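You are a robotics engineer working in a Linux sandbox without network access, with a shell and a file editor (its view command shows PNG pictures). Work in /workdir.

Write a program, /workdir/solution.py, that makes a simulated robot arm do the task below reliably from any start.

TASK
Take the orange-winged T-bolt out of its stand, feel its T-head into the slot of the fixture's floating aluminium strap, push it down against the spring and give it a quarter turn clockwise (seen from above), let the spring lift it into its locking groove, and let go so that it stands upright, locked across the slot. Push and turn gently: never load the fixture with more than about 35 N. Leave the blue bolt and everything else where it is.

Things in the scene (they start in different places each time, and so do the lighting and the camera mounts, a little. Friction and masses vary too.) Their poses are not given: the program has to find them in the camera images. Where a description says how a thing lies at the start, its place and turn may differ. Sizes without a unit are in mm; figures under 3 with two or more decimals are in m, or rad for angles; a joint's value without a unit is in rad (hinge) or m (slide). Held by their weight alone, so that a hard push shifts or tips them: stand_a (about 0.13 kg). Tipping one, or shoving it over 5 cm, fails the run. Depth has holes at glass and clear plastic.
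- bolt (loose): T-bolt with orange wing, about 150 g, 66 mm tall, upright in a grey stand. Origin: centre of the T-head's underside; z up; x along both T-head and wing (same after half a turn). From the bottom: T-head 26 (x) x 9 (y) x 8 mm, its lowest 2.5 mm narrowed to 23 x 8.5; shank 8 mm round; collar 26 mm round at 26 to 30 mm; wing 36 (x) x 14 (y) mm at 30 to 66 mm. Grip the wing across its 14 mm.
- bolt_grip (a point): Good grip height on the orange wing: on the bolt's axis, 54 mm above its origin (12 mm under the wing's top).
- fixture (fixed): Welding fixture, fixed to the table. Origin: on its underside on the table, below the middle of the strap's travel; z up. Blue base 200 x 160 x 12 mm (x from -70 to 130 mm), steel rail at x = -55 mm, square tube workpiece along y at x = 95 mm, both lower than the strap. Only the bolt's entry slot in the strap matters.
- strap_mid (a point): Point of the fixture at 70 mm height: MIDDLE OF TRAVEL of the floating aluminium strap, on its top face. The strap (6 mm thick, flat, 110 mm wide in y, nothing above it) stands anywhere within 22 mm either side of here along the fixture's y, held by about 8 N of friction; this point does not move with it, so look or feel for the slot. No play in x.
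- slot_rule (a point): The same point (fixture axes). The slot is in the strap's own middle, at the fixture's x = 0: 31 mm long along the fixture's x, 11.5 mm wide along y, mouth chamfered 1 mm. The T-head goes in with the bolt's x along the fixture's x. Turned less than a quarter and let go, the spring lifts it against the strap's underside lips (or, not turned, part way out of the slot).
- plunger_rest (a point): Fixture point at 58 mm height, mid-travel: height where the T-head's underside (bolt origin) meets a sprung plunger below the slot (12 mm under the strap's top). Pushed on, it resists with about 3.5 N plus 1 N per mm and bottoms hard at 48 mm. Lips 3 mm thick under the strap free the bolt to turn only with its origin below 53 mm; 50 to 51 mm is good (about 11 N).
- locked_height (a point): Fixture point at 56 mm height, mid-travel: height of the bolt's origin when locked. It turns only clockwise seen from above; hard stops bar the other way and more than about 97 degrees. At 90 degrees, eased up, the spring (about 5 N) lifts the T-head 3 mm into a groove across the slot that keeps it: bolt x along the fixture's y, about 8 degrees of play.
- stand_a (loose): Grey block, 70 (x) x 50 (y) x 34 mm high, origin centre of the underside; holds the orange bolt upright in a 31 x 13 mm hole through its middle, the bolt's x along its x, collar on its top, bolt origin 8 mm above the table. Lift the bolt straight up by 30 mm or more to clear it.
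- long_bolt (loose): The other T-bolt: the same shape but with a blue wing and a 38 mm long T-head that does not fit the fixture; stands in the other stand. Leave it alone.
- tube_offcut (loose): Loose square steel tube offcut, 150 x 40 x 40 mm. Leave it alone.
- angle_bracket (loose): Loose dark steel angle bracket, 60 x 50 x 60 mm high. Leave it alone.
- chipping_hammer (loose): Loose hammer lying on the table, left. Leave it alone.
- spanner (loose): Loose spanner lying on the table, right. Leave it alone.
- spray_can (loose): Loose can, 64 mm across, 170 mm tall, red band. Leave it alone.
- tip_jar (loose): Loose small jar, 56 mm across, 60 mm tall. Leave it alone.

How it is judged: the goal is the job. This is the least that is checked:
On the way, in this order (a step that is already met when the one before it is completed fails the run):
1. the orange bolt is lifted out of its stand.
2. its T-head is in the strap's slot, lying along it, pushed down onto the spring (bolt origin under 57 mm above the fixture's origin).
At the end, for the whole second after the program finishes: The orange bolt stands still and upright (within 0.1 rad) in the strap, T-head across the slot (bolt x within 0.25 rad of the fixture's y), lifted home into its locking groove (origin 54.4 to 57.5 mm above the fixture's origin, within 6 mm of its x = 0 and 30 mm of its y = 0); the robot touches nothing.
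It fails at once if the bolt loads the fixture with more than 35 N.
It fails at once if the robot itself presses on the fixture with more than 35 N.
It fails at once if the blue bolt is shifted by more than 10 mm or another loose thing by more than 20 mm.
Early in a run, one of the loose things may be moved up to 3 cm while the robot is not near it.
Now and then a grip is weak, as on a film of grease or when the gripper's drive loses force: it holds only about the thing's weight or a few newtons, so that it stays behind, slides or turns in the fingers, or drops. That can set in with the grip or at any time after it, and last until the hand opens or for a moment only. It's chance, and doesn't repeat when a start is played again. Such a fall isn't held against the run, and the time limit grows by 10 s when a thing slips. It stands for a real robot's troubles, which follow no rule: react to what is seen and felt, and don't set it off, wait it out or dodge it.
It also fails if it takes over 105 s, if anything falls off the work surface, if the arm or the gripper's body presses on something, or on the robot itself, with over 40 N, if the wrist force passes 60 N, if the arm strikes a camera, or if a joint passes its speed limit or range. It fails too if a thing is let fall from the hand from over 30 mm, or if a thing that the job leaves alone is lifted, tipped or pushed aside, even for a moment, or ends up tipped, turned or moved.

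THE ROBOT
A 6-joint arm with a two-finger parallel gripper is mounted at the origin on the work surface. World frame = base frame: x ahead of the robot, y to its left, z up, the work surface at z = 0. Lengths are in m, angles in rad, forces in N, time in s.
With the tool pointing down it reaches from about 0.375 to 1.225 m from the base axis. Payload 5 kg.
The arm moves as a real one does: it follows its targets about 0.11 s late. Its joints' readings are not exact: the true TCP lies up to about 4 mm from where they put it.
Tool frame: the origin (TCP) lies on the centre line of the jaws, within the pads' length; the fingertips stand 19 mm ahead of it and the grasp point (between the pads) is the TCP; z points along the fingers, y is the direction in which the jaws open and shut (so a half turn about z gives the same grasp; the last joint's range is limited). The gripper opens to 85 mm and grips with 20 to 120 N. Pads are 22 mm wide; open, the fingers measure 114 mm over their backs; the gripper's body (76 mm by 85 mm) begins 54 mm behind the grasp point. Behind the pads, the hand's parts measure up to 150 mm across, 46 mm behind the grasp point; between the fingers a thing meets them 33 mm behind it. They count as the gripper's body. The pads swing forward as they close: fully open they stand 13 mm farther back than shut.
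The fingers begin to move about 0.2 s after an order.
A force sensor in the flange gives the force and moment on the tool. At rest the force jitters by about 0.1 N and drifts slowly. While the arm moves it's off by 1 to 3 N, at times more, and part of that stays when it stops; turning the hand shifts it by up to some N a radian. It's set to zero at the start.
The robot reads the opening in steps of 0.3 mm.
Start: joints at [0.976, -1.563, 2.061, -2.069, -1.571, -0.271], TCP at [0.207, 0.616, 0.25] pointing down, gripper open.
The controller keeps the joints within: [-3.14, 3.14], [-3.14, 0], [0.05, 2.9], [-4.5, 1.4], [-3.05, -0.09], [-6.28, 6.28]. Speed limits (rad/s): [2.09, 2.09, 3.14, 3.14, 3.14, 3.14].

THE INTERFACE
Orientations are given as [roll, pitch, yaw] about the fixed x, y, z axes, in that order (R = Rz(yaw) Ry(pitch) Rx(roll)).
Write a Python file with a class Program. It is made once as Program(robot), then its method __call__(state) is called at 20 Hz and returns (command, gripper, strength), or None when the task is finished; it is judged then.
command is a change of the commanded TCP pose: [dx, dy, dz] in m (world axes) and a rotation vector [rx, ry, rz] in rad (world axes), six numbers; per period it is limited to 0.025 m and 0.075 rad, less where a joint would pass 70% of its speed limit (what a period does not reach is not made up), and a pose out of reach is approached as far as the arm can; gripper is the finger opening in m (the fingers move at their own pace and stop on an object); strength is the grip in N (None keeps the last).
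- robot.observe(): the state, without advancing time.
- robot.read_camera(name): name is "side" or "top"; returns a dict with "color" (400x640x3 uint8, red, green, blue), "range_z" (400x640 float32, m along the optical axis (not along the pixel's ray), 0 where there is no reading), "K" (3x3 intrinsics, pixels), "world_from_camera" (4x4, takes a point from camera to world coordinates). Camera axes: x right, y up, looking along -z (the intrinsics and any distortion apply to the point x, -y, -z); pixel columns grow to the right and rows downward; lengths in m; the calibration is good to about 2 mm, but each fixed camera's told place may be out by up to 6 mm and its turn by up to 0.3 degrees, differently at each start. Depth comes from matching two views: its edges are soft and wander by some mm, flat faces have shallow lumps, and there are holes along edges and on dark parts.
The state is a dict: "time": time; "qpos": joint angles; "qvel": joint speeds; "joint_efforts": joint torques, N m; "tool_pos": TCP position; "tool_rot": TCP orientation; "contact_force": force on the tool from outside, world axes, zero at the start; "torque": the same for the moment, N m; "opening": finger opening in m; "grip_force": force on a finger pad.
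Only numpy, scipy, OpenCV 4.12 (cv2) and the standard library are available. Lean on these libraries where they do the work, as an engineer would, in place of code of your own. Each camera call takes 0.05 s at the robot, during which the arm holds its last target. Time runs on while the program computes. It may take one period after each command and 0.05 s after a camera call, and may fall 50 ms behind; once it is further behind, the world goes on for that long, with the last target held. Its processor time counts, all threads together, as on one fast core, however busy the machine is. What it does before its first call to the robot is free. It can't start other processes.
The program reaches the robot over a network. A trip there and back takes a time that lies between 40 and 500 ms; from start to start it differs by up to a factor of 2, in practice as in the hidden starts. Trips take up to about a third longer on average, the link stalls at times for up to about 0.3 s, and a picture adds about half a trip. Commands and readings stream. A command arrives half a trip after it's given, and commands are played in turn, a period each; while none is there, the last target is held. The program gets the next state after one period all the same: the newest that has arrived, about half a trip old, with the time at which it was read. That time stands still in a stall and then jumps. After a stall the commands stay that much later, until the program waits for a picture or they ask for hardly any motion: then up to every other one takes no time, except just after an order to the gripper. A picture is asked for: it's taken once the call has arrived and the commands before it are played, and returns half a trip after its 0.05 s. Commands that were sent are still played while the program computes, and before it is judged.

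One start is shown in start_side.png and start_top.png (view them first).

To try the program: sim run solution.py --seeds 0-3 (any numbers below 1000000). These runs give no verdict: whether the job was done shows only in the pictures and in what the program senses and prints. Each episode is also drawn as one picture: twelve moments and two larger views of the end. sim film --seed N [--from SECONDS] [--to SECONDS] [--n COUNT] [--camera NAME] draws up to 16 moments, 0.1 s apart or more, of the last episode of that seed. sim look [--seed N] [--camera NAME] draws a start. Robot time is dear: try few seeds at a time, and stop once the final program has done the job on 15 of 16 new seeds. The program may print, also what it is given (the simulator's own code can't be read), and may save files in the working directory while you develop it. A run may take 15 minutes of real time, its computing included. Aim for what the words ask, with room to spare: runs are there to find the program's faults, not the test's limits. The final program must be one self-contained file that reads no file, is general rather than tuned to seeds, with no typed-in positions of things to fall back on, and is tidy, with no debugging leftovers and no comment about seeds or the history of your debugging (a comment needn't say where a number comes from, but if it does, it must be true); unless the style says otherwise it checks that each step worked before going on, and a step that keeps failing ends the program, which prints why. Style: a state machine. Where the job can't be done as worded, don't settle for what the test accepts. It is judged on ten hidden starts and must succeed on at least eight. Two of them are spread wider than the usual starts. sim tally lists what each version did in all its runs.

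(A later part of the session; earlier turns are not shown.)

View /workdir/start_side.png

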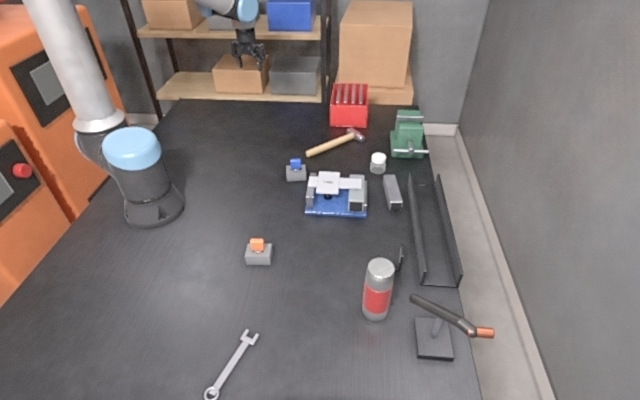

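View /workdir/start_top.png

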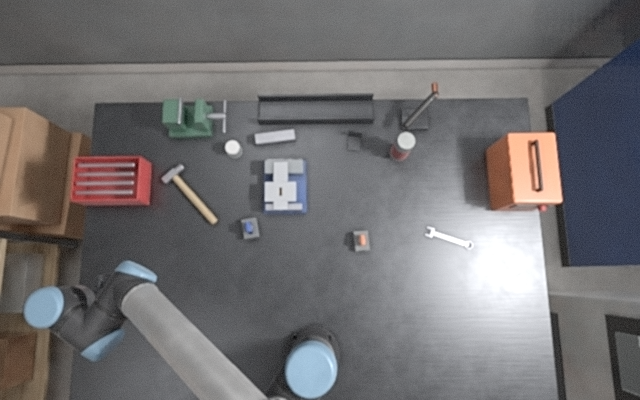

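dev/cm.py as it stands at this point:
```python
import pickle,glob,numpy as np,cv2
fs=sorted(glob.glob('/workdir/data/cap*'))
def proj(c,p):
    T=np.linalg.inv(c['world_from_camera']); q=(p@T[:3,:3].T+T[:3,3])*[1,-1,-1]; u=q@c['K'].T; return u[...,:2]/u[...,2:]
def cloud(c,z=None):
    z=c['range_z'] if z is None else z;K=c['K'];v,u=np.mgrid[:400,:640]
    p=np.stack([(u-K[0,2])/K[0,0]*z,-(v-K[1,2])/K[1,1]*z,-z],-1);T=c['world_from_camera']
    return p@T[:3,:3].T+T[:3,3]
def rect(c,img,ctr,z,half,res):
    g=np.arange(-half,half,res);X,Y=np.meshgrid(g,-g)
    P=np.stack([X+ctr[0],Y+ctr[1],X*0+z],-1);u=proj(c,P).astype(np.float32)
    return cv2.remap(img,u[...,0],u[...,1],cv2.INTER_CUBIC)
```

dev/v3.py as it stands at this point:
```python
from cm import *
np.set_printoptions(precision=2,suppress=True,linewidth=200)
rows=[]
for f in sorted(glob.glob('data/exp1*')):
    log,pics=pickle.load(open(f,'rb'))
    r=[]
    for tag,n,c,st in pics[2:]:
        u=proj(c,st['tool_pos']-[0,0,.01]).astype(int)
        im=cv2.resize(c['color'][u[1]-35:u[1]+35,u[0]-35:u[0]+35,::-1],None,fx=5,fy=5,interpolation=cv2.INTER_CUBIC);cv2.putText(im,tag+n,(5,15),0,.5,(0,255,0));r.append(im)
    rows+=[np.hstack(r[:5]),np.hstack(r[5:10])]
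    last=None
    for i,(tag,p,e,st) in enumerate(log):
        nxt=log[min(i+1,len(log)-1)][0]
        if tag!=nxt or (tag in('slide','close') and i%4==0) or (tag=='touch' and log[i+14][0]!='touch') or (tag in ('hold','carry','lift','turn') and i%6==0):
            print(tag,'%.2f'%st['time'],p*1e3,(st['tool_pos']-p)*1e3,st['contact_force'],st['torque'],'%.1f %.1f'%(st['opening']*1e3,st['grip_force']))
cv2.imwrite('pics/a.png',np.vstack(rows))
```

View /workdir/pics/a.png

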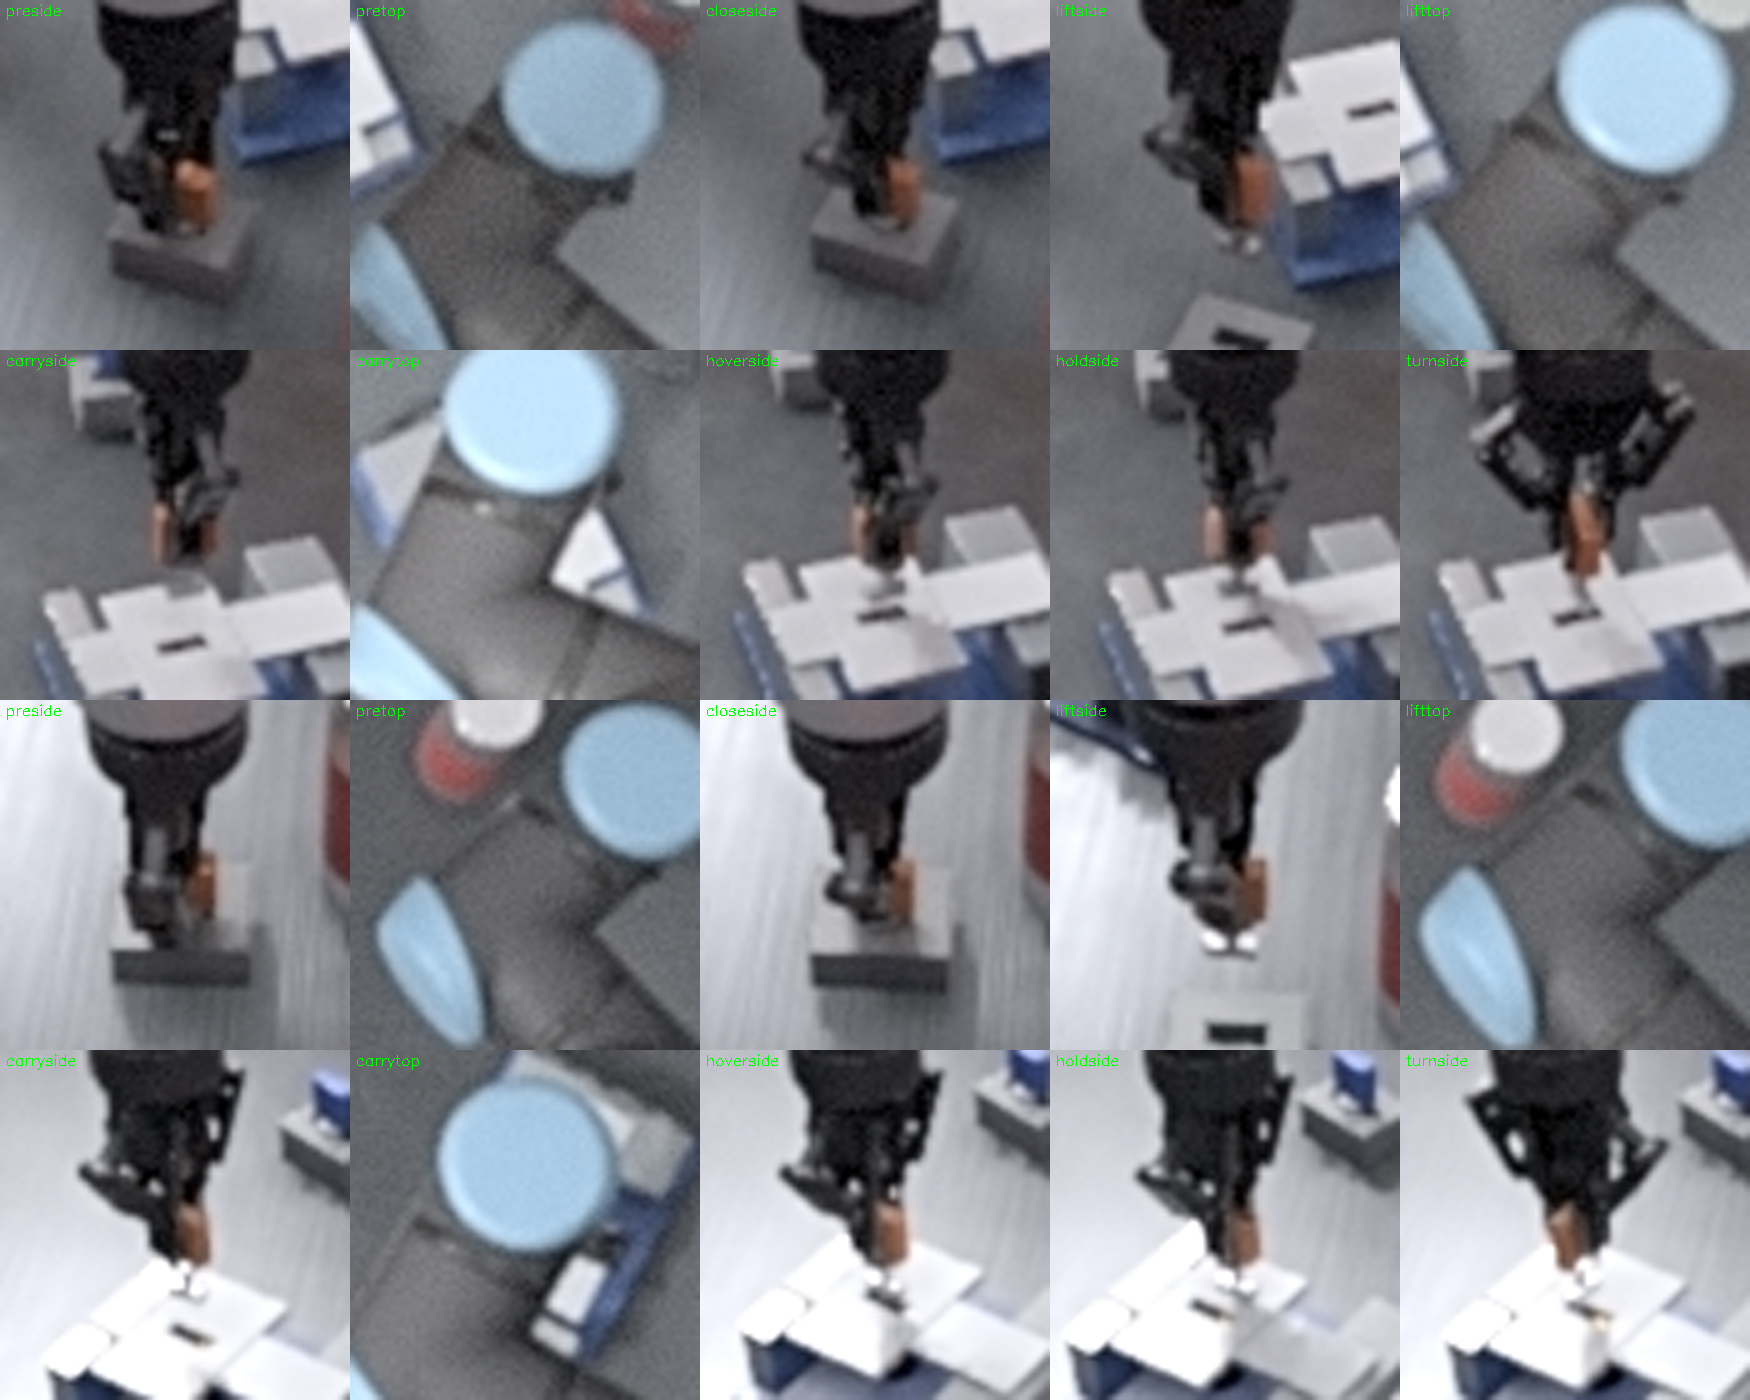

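```bash
cd /workdir; cat > dev/per.py <<'E'
import cv2
import numpy as np
from scipy.optimize import least_squares, minimize
from scipy.spatial.transform import Rotation

UP = np.array([0.0, 0.0, 1.0])
WING_HALF = np.array([0.018, 0.007, 0.018])
WING_MID = 0.048
STAND_Z = 0.008
STRAP_Z = 0.070
PLATE_HALF = (0.037, 0.055)
CAP_RISE=0.42

def about_z(angle):
    return Rotation.from_rotvec(angle * UP)

class View:
    def __init__(self, frames, pose=None):
        self.K = frames[0]["K"]
        self.color = np.mean([f["color"] for f in frames], axis=0, dtype=np.float32)
        depth = np.array([f["range_z"] for f in frames])
        count = (depth > 0).sum(0)
        depth = np.where(count > 0, depth.sum(0) / np.maximum(count, 1), np.nan)
        rows, cols = np.indices(depth.shape)
        self.local = self.rays(np.stack([cols, rows], -1)) * depth[..., None]
        self.pose = self.levelled(frames[0]["world_from_camera"]) if pose is None else pose
        self.eye = self.pose[:3, 3]
        self.points = self.local @ self.pose[:3, :3].T + self.eye
    def rays(self, px):
        xy = (px - self.K[:2, 2]) / np.diag(self.K)[:2]
        return np.stack([xy[..., 0], -xy[..., 1], -np.ones(xy.shape[:-1])], -1)
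    def levelled(self, pose):
        p = self.local[::3, ::3].reshape(-1, 3) @ pose[:3, :3].T + pose[:3, 3]
        p = p[(abs(p[:, 2]) < 0.025) & (abs(p[:,0]-.45)<.45)&(abs(p[:,1])<.7)]
        A = np.c_[p[:, :2] - pose[:2, 3], np.ones(len(p))]
        c = least_squares(lambda c: A @ c - p[:, 2], np.zeros(3), lambda c: A, loss="cauchy", f_scale=0.004).x
        pose = pose.copy()
        pose[:3, :3] = Rotation.from_rotvec([-c[1], c[0], 0]).as_matrix() @ pose[:3, :3]
        pose[2, 3] -= c[2]
        self.c=c
        return pose
    def project(self, p):
        q = (p - self.eye) @ self.pose[:3, :3] * [1, -1, -1]
        return q[..., :2] / q[..., 2:] * np.diag(self.K)[:2] + self.K[:2, 2]
    def at_height(self, px, z):
        ray = self.pose[:3, :3] @ self.rays(np.asarray(px, float))
        return self.eye + ray * (z - self.eye[2]) / ray[2]
    def sample(self, image, p):
        px = self.project(p).astype(np.float32)
        return cv2.remap(image, px[..., 0], px[..., 1], cv2.INTER_CUBIC)

def disc(n): return cv2.getStructuringElement(cv2.MORPH_ELLIPSE,(n,n))

def find_slot(view):
    grey = view.color.mean(2)
    level = (abs(view.points[..., 2] - STRAP_Z + .004) < 0.018).astype(np.uint8)
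    level = cv2.morphologyEx(level, cv2.MORPH_CLOSE, disc(5))
    r, g, b = np.moveaxis(view.color, 2, 0)
    blue = ((b - r > 25) & (abs(view.points[..., 2] - 0.012) < 0.02)).astype(np.float32)
    inner = (cv2.erode(level, disc(15)) > 0) & (cv2.blur(blue, (61, 61)) > 0.02)
    dark = cv2.GaussianBlur(cv2.morphologyEx(grey, cv2.MORPH_BLACKHAT, disc(7)), (0, 0), 1.5) * inner
    row, col = np.unravel_index(dark.argmax(), dark.shape)
    centre = view.at_height([col, row], STRAP_Z)
    span = np.arange(-0.024, 0.0241, 0.001)
    grid = np.stack([*np.meshgrid(span, span), np.zeros((len(span),) * 2)], -1)
    for _ in range(2):
        patch = view.sample(grey, centre + grid)
        w = np.median(patch) - patch
        m = cv2.moments(np.maximum(w - 0.3 * w.max(), 0))
        centre = centre + [span[0] + 0.001 * m["m10"] / m["m00"], span[0] + 0.001 * m["m01"] / m["m00"], 0]
    yaw = 0.5 * np.arctan2(2 * m["mu11"], m["mu20"] - m["mu02"])
    def edges(hx,hy):
        e = [([t, s * hy, 0], [0, s, 0]) for s in (-1, 1) for t in np.linspace(-0.03, 0.03, 20)]
        e += [([s * hx, k * t, 0], [s, 0, 0]) for s in (-1, 1) for k in (-1, 1) for t in np.linspace(0.031, 0.05, 7)]
        return np.moveaxis(np.array(e), 1, 0)
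    def cost(q):
        spot,normal=edges(q[3]*1e-3,q[4]*1e-3)
        p = about_z(yaw + q[2] / 50).apply(np.r_[spot - 0.002 * normal, spot + 0.002 * normal]) + centre + [q[0] * 1e-3, q[1] * 1e-3, 0]
        v = view.sample(grey, p[None])[0].reshape(2, -1)
        return -np.mean(v[0] - v[1])
    x0=np.array([0,0,0,37,55.])
    q = minimize(cost, x0, method="Nelder-Mead", options=dict(initial_simplex=x0+np.r_[np.zeros((1,5)),2*np.eye(5)],xatol=.05,fatol=.05))
    return centre, yaw, q.x, q.fun, dark.max(),np.sort(dark[cv2.circle(np.ones(dark.shape,'u1'),(int(col),int(row)),10,0,-1)>0])[-1]

def find_cap(view, tcp):
    u = np.round(view.project(tcp + CAP_RISE * UP)).astype(int)
    r,g,b=np.moveaxis(view.color,2,0)
    w=(b+g)/2-r
    return u,w
E
cat > dev/v4.py <<'E'
from cm import fs,pickle,glob
from per import *
np.set_printoptions(precision=2,suppress=True,linewidth=200)
ims=[]
for f in fs:
    d=pickle.load(open(f,'rb'))
    v=View(d['top']); v1=View(d['top'][:1]); s=View(d['side'])
    print(v.c*1e3,v1.c*1e3,s.c*1e3)
    for w in(v,v1):
        c,y,q,fun,dk,d2=find_slot(w); print('   ',c*1e3,np.degrees(y),q[:2],np.degrees(q[2]/50),q[3:],fun,dk,d2)
    u,w=find_cap(v,d['state']['tool_pos']); print(u)
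    im=np.pad(v.color,((40,40),(40,40),(0,0)))[u[1]:u[1]+80,u[0]:u[0]+80,::-1]
    ims.append(cv2.resize(im,None,fx=4,fy=4))
for f in sorted(glob.glob('data/exp1*')):
    log,pics=pickle.load(open(f,'rb'))
    v0=View([pics[0][2]])
    for tag,n,c,st in pics[2:]:
        if n=='top' and tag!='lift':
            v=View([c],v0.pose);u,w=find_cap(v,st['tool_pos']);print(np.nanmedian(v.points[u[1]-8:u[1]+8,u[0]-8:u[0]+8,2])-st['tool_pos'][2])
            ims.append(cv2.resize(v.color[u[1]-40:u[1]+40,u[0]-40:u[0]+40,::-1],None,fx=4,fy=4))
cv2.imwrite('pics/a.png',np.vstack([np.hstack(ims[i:i+4]) for i in (0,4,8)]))
d=pickle.load(open(fs[0],'rb'))
for f in fs:
    d=pickle.load(open(f,'rb'))
    v=View(d['top']);r,g,b=np.moveaxis(v.color,2,0)
    m=((r-b>25)&(v.points[...,2]>-.02)).astype('u1');n,l,s,c=cv2.connectedComponentsWithStats(m)
    print(f)
    for k in range(1,n):
        if s[k,4]<6: continue
        mm=l==k; w=(r-b)[mm]; col=v.color[mm][w>np.percentile(w,70)].mean(0)
        print('  ',s[k,4],np.nanmedian(v.points[mm],0),col,'%.2f'%((col[1]-col[2])/(col[0]-col[2])))
E
python3 dev/v4.py
```

View /workdir/pics/a.png

```text
[1.19 1.28 0.61] [1.32 1.14 0.68] [ 4.89  0.87 -2.64]
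    [597.74 -17.1   70.  ] -22.301433052189314 [ 0.21 -0.79] -1.1082792294093429 [37.4  57.47] -69.42971801757812 77.511894 6.610242
    [597.62 -16.95  70.  ] -22.39244234261039 [ 0.27 -0.71] -1.1263067309119834 [37.55 57.53] -68.95625305175781 77.43481 11.789454
[  1 309]
[ 0.36  4.32 -2.66] [ 0.53  4.46 -2.63] [-1.36 -0.06 -6.22]
    [579.17 -55.87  70.  ] 25.02622595086618 [-0.16 -0.43] 0.6850027956943989 [37.27 57.28] -61.305274963378906 67.099915 8.646897
    [578.89 -56.06  70.  ] 24.938393580495177 [ 0.12 -0.51] 0.8215559361456045 [36.94 57.37] -61.003440856933594 66.9208 9.819392
[-16 309]
Traceback (most recent call last):
  File "/workdir/dev/v4.py", line 13, in <module>
    ims.append(cv2.resize(im,None,fx=4,fy=4))
               ~~~~~~~~~~^^^^^^^^^^^^^^^^^^^
cv2.error: OpenCV(4.12.0) /io/opencv/modules/imgproc/src/resize.cpp:4208: error: (-215:Assertion failed) !ssize.empty() in function 'resize'
```

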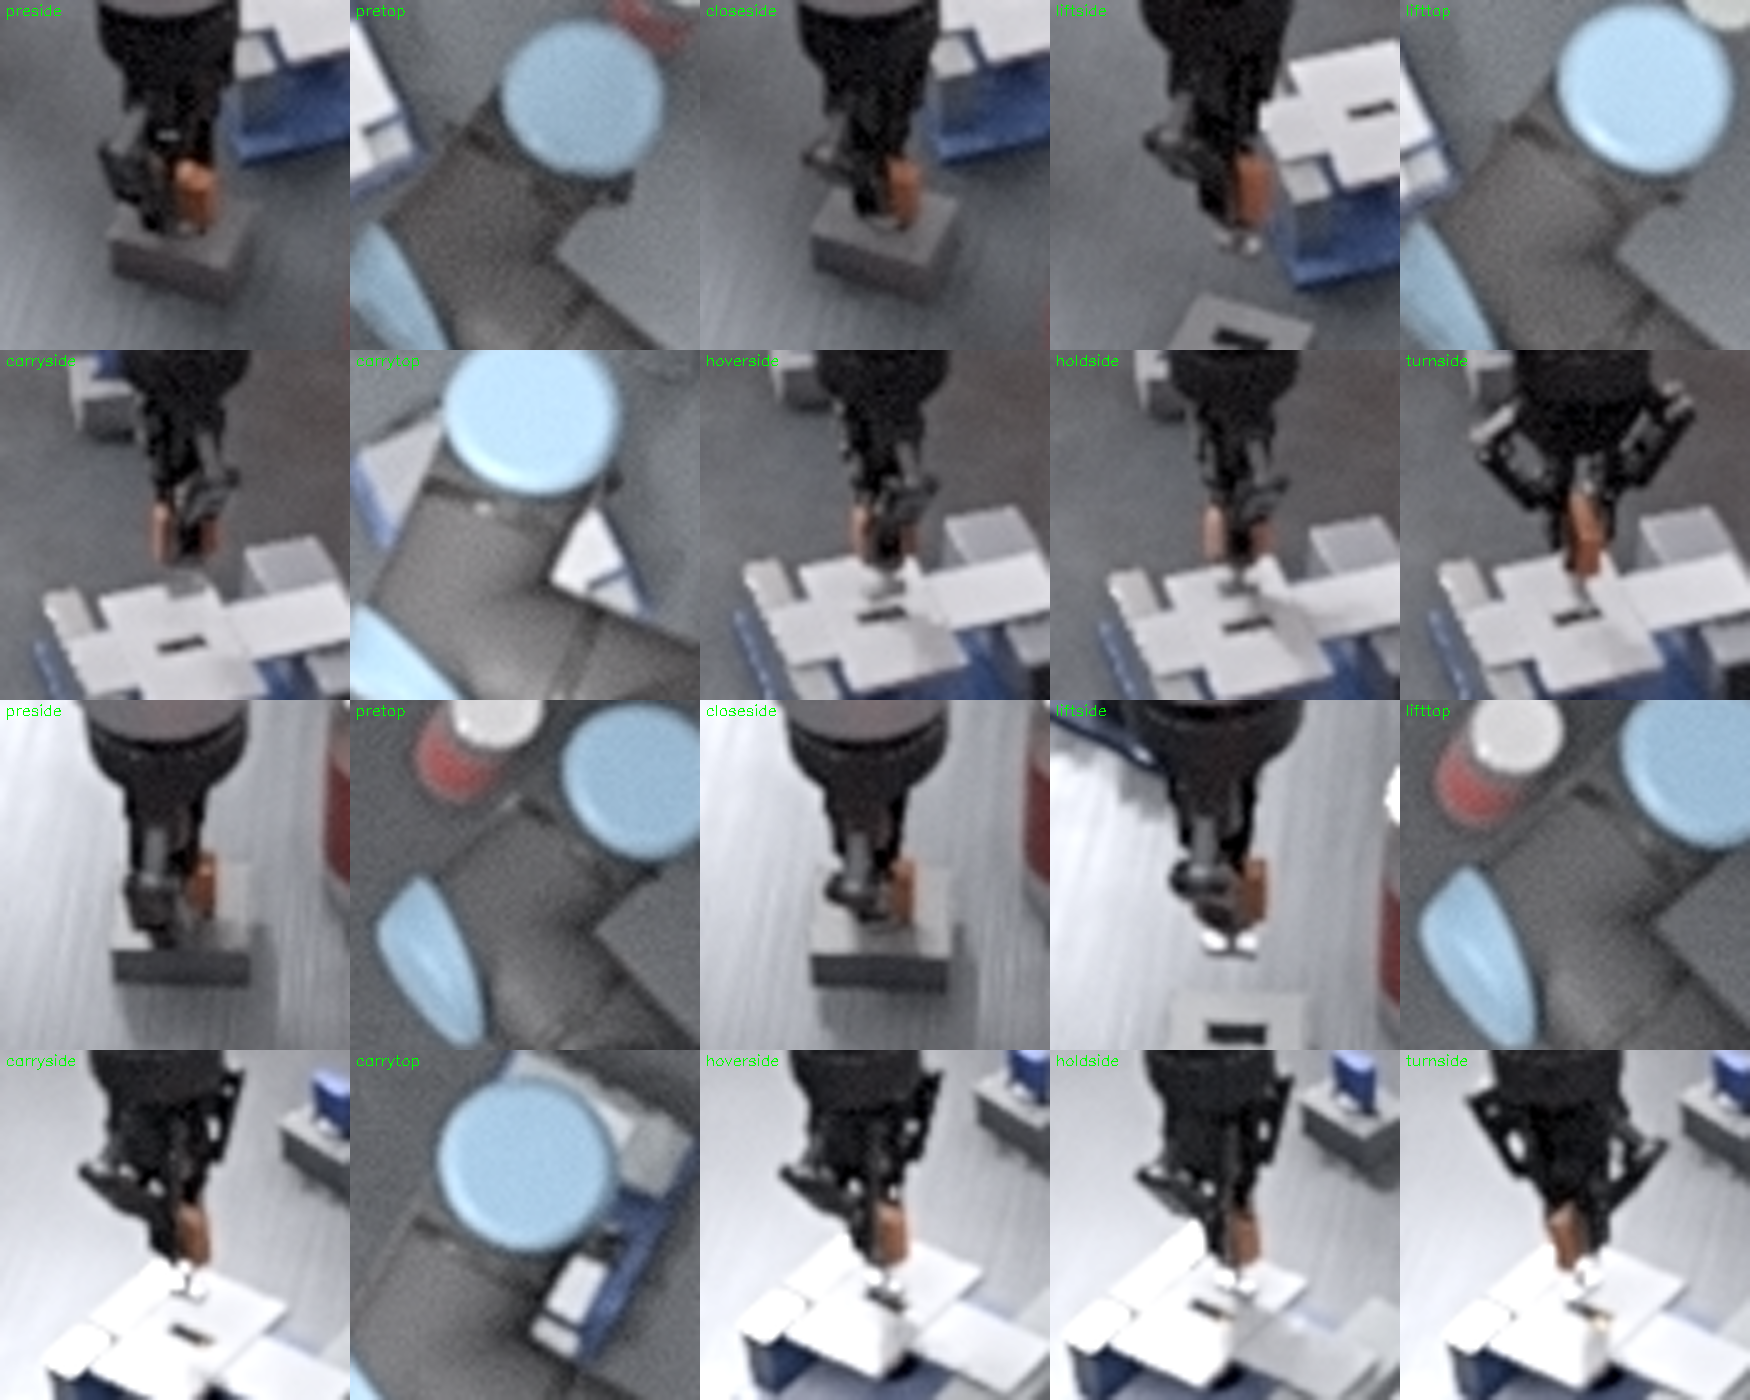

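```bash
cd /workdir; sed -i 's/CAP_RISE=0.42/CAP_RISE=0.34/' dev/per.py; python3 dev/v4.py
```

View /workdir/pics/a.png

```text
[1.19 1.28 0.61] [1.32 1.14 0.68] [ 4.89  0.87 -2.64]
    [597.74 -17.1   70.  ] -22.301433052189314 [ 0.21 -0.79] -1.1082792294093429 [37.4  57.47] -69.42971801757812 77.511894 6.610242
    [597.62 -16.95  70.  ] -22.39244234261039 [ 0.27 -0.71] -1.1263067309119834 [37.55 57.53] -68.95625305175781 77.43481 11.789454
[ 28 307]
[ 0.36  4.32 -2.66] [ 0.53  4.46 -2.63] [-1.36 -0.06 -6.22]
    [579.17 -55.87  70.  ] 25.02622595086618 [-0.16 -0.43] 0.6850027956943989 [37.27 57.28] -61.305274963378906 67.099915 8.646897
    [578.89 -56.06  70.  ] 24.938393580495177 [ 0.12 -0.51] 0.8215559361456045 [36.94 57.37] -61.003440856933594 66.9208 9.819392
[ 11 307]
[-2.61 -0.08  3.17] [-2.13  0.1   3.17] [-3.21  1.78 -4.87]
    [432.2  -42.68  70.  ] -25.69138183956609 [ 0.68 -0.88] -2.1844788038918117 [37.   57.24] -63.73033905029297 68.3399 19.354427
    [431.53 -42.97  70.  ] -25.50460965803387 [ 0.43 -0.99] -2.3618817997756896 [36.97 57.19] -63.95170211791992 67.98687 19.887318
[ 21 307]
[ 0.   -4.52  6.93] [ 0.22 -4.14  6.84] [ 2.17 -4.52 -1.78]
    [563.98 -92.24  70.  ] 5.404994643593028 [ 1.2  -0.63] -1.0759605687236073 [37.33 57.33] -67.45814514160156 69.7119 26.948893
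    [563.67 -92.82  70.  ] 5.273722775274655 [ 1.18 -0.52] -0.6729662075887362 [37.33 57.35] -67.43206024169922 69.893654 5.6961613
[ 25 302]
[ 0.14  1.77 -6.13] [ 0.98  1.79 -6.18] [-1.7   1.1  -0.37]
    [543.19  70.76  70.  ] -24.760475229883625 [1.17 0.31] 0.3687150717682672 [37.35 57.89] -66.37255859375 59.096836 1.0656408
    [541.91  70.72  70.  ] -24.78633257496361 [1.02 0.57] 0.4069667504647584 [37.32 58.15] -66.70329284667969 58.903957 2.9715223
[ 24 324]
[ 2.56 -2.99  1.94] [ 3.21 -2.88  1.96] [ 4.23 -1.12 -0.66]
    [419.47 -82.12  70.  ] -5.490068457105202 [ 0.18 -0.18] -1.3979907081401217 [37.07 56.99] -65.71436309814453 58.47507 18.193344
    [418.51 -82.27  70.  ] -5.567197638930742 [ 0.22 -0.18] -1.195241554072623 [37.1  56.84] -65.63575744628906 58.179054 18.470282
[ 15 317]
[ 1.38  0.22 -4.51] [ 1.87  0.44 -4.56] [ 2.98  2.01 -2.36]
    [628.1  -29.48  70.  ] -12.47111239671474 [ 0.27 -1.34] -0.03806841095843994 [37.9  58.11] -68.55411529541016 71.57302 3.3543227
    [627.41 -29.8   70.  ] -12.524229969063246 [ 0.34 -1.46] 0.09695312427426268 [37.82 58.15] -68.50586700439453 72.429245 4.3786745
[ 25 308]
[ 3.28 -0.81 -5.09] [ 3.88 -0.56 -5.07] [ 1.01 -0.61 -0.19]
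    [472.73 -41.93  70.  ] -14.29996888776466 [ 1.01 -0.3 ] -1.338658063864505 [37.52 57.63] -68.29605102539062 69.073204 10.829362
    [471.76 -42.26  70.  ] -14.36009321257396 [ 0.95 -0.37] -1.24222337880947 [37.45 57.71] -68.41839599609375 68.54697 21.090214
[ 21 279]
0.3232295471288066
0.3241050638176858
0.32307144605541854
0.3220486137677301
/workdir/data/cap_1799224587_02659904.pkl
   26 [ 0.94 -0.45  0.12] [192.25 146.12 129.08] 0.27
   77 [ 0.89  1.23 -0.01] [104.87  82.59  63.19] 0.47
   5437 [ 0.61 -0.71  0.2 ] [222.71 149.95 112.39] 0.34
   2415 [0.62 0.72 0.05] [145.95  82.35  82.58] -0.00
   142 [ 0.66 -0.33  0.08] [161.71  93.31  95.46] -0.03
   446 [0.61 0.38 0.02] [251.9  222.65 192.65] 0.51
   83 [ 0.56 -0.19  0.05] [226.45 174.96 151.92] 0.31
/workdir/data/cap_1799224587_02681714.pkl
   11 [ 1.46 -1.4  -0.02] [178.83 108.5   81.  ] 0.28
   31 [ 0.93 -0.45  0.12] [196.96 148.26 129.81] 0.27
   5116 [ 0.6 -0.7  0.2] [247.95 165.3  128.04] 0.31
   3713 [0.62 0.73 0.05] [190.72  95.51  95.37] 0.00
   493 [0.59 0.49 0.02] [219.88 192.39 164.27] 0.51
   115 [ 0.64 -0.3   0.07] [145.72  87.57  89.74] -0.04
   72 [ 0.53 -0.22  0.06] [208.36 158.39 140.88] 0.26
/workdir/data/cap_1799224587_02688119.pkl
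   25 [ 0.94 -0.46  0.12] [179.46 135.08 119.17] 0.26
   5152 [ 0.61 -0.7   0.2 ] [231.28 159.31 121.05] 0.35
   3082 [0.63 0.72 0.04] [184.88  94.64  95.34] -0.01
   498 [0.61 0.46 0.02] [246.72 216.16 190.72] 0.45
   118 [ 0.65 -0.3   0.07] [165.1  100.12 102.39] -0.04
   85 [ 0.58 -0.36  0.05] [233.1  179.58 154.6 ] 0.32
/workdir/data/cap_1799224587_02948955.pkl
   44 [ 0.94 -0.45  0.12] [233.33 188.13 167.67] 0.31
   5069 [ 0.61 -0.7   0.2 ] [234.41 157.26 121.95] 0.31
   2909 [0.61 0.73 0.05] [188.29 104.07 104.14] -0.00
   454 [0.59 0.4  0.02] [251.22 222.49 193.09] 0.51
   76 [ 0.63 -0.29  0.09] [159.77 110.14 112.39] -0.05
   78 [ 0.41 -0.24  0.06] [242.07 187.65 167.48] 0.27
   8 [0.1  0.8  0.22] [182.11 166.44 146.89] 0.56
/workdir/data/cap_1799224592_02848610.pkl
   37 [ 0.94 -0.46  0.12] [206.21 156.52 138.24] 0.27
   5133 [ 0.6  -0.71  0.2 ] [248.03 175.18 138.76] 0.33
   3734 [0.62 0.73 0.05] [165.87  76.83  77.14] -0.00
   170 [ 0.65 -0.34  0.08] [219.09 128.16 129.65] -0.02
   523 [0.55 0.42 0.02] [211.28 178.49 151.62] 0.45
   81 [ 0.57 -0.38  0.05] [249.75 201.58 183.29] 0.28
/workdir/data/cap_1799224593_02638212.pkl
   27 [ 0.93 -0.45  0.12] [212.46 162.25 140.79] 0.30
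   5732 [ 0.6  -0.7   0.19] [246.65 173.41 132.28] 0.36
   174 [ 0.7  -0.33  0.08] [192.54 114.18 116.1 ] -0.03
   3891 [0.61 0.73 0.05] [165.19  79.57  78.64] 0.01
   597 [0.6  0.46 0.02] [250.46 217.24 187.3 ] 0.47
   94 [0.56 0.33 0.05] [243.35 189.67 165.18] 0.31
/workdir/data/cap_1799224593_02720108.pkl
   31 [ 0.94 -0.46  0.11] [178.67 139.78 123.  ] 0.30
   5056 [ 0.6  -0.71  0.2 ] [243.69 157.26 123.34] 0.28
   132 [ 0.68 -0.36  0.08] [157.18  91.7   93.35] -0.03
   3010 [0.63 0.73 0.04] [203.56 108.02 107.92] 0.00
   489 [0.62 0.42 0.02] [244.17 216.36 186.94] 0.51
   87 [0.34 0.33 0.05] [240.17 181.63 162.18] 0.25
/workdir/data/cap_1799224594_02530339.pkl
   330 [0.86 1.23 0.  ] [173.72 144.13 115.8 ] 0.49
   6 [ 0.99 -0.47  0.04] [198.83 175.   161.67] 0.36
   30 [ 0.93 -0.46  0.12] [220.93 191.19 172.48] 0.39
   3649 [0.61 0.73 0.06] [205.62 101.94 102.43] -0.00
   523 [0.6  0.43 0.02] [252.67 231.32 202.66] 0.57
   16 [ 0.8  -0.78  0.02] [170.33 132.53 117.27] 0.29
   5226 [ 0.6  -0.71  0.2 ] [241.79 168.84 130.01] 0.35
   126 [ 0.69 -0.35  0.09] [137.83  85.26  89.41] -0.09
   88 [ 0.53 -0.38  0.05] [249.46 198.69 171.77] 0.35
[ WARN:0@1.692] global loadsave.cpp:1063 imwrite_ Unsupported depth image for selected encoder is fallbacked to CV_8U.
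```

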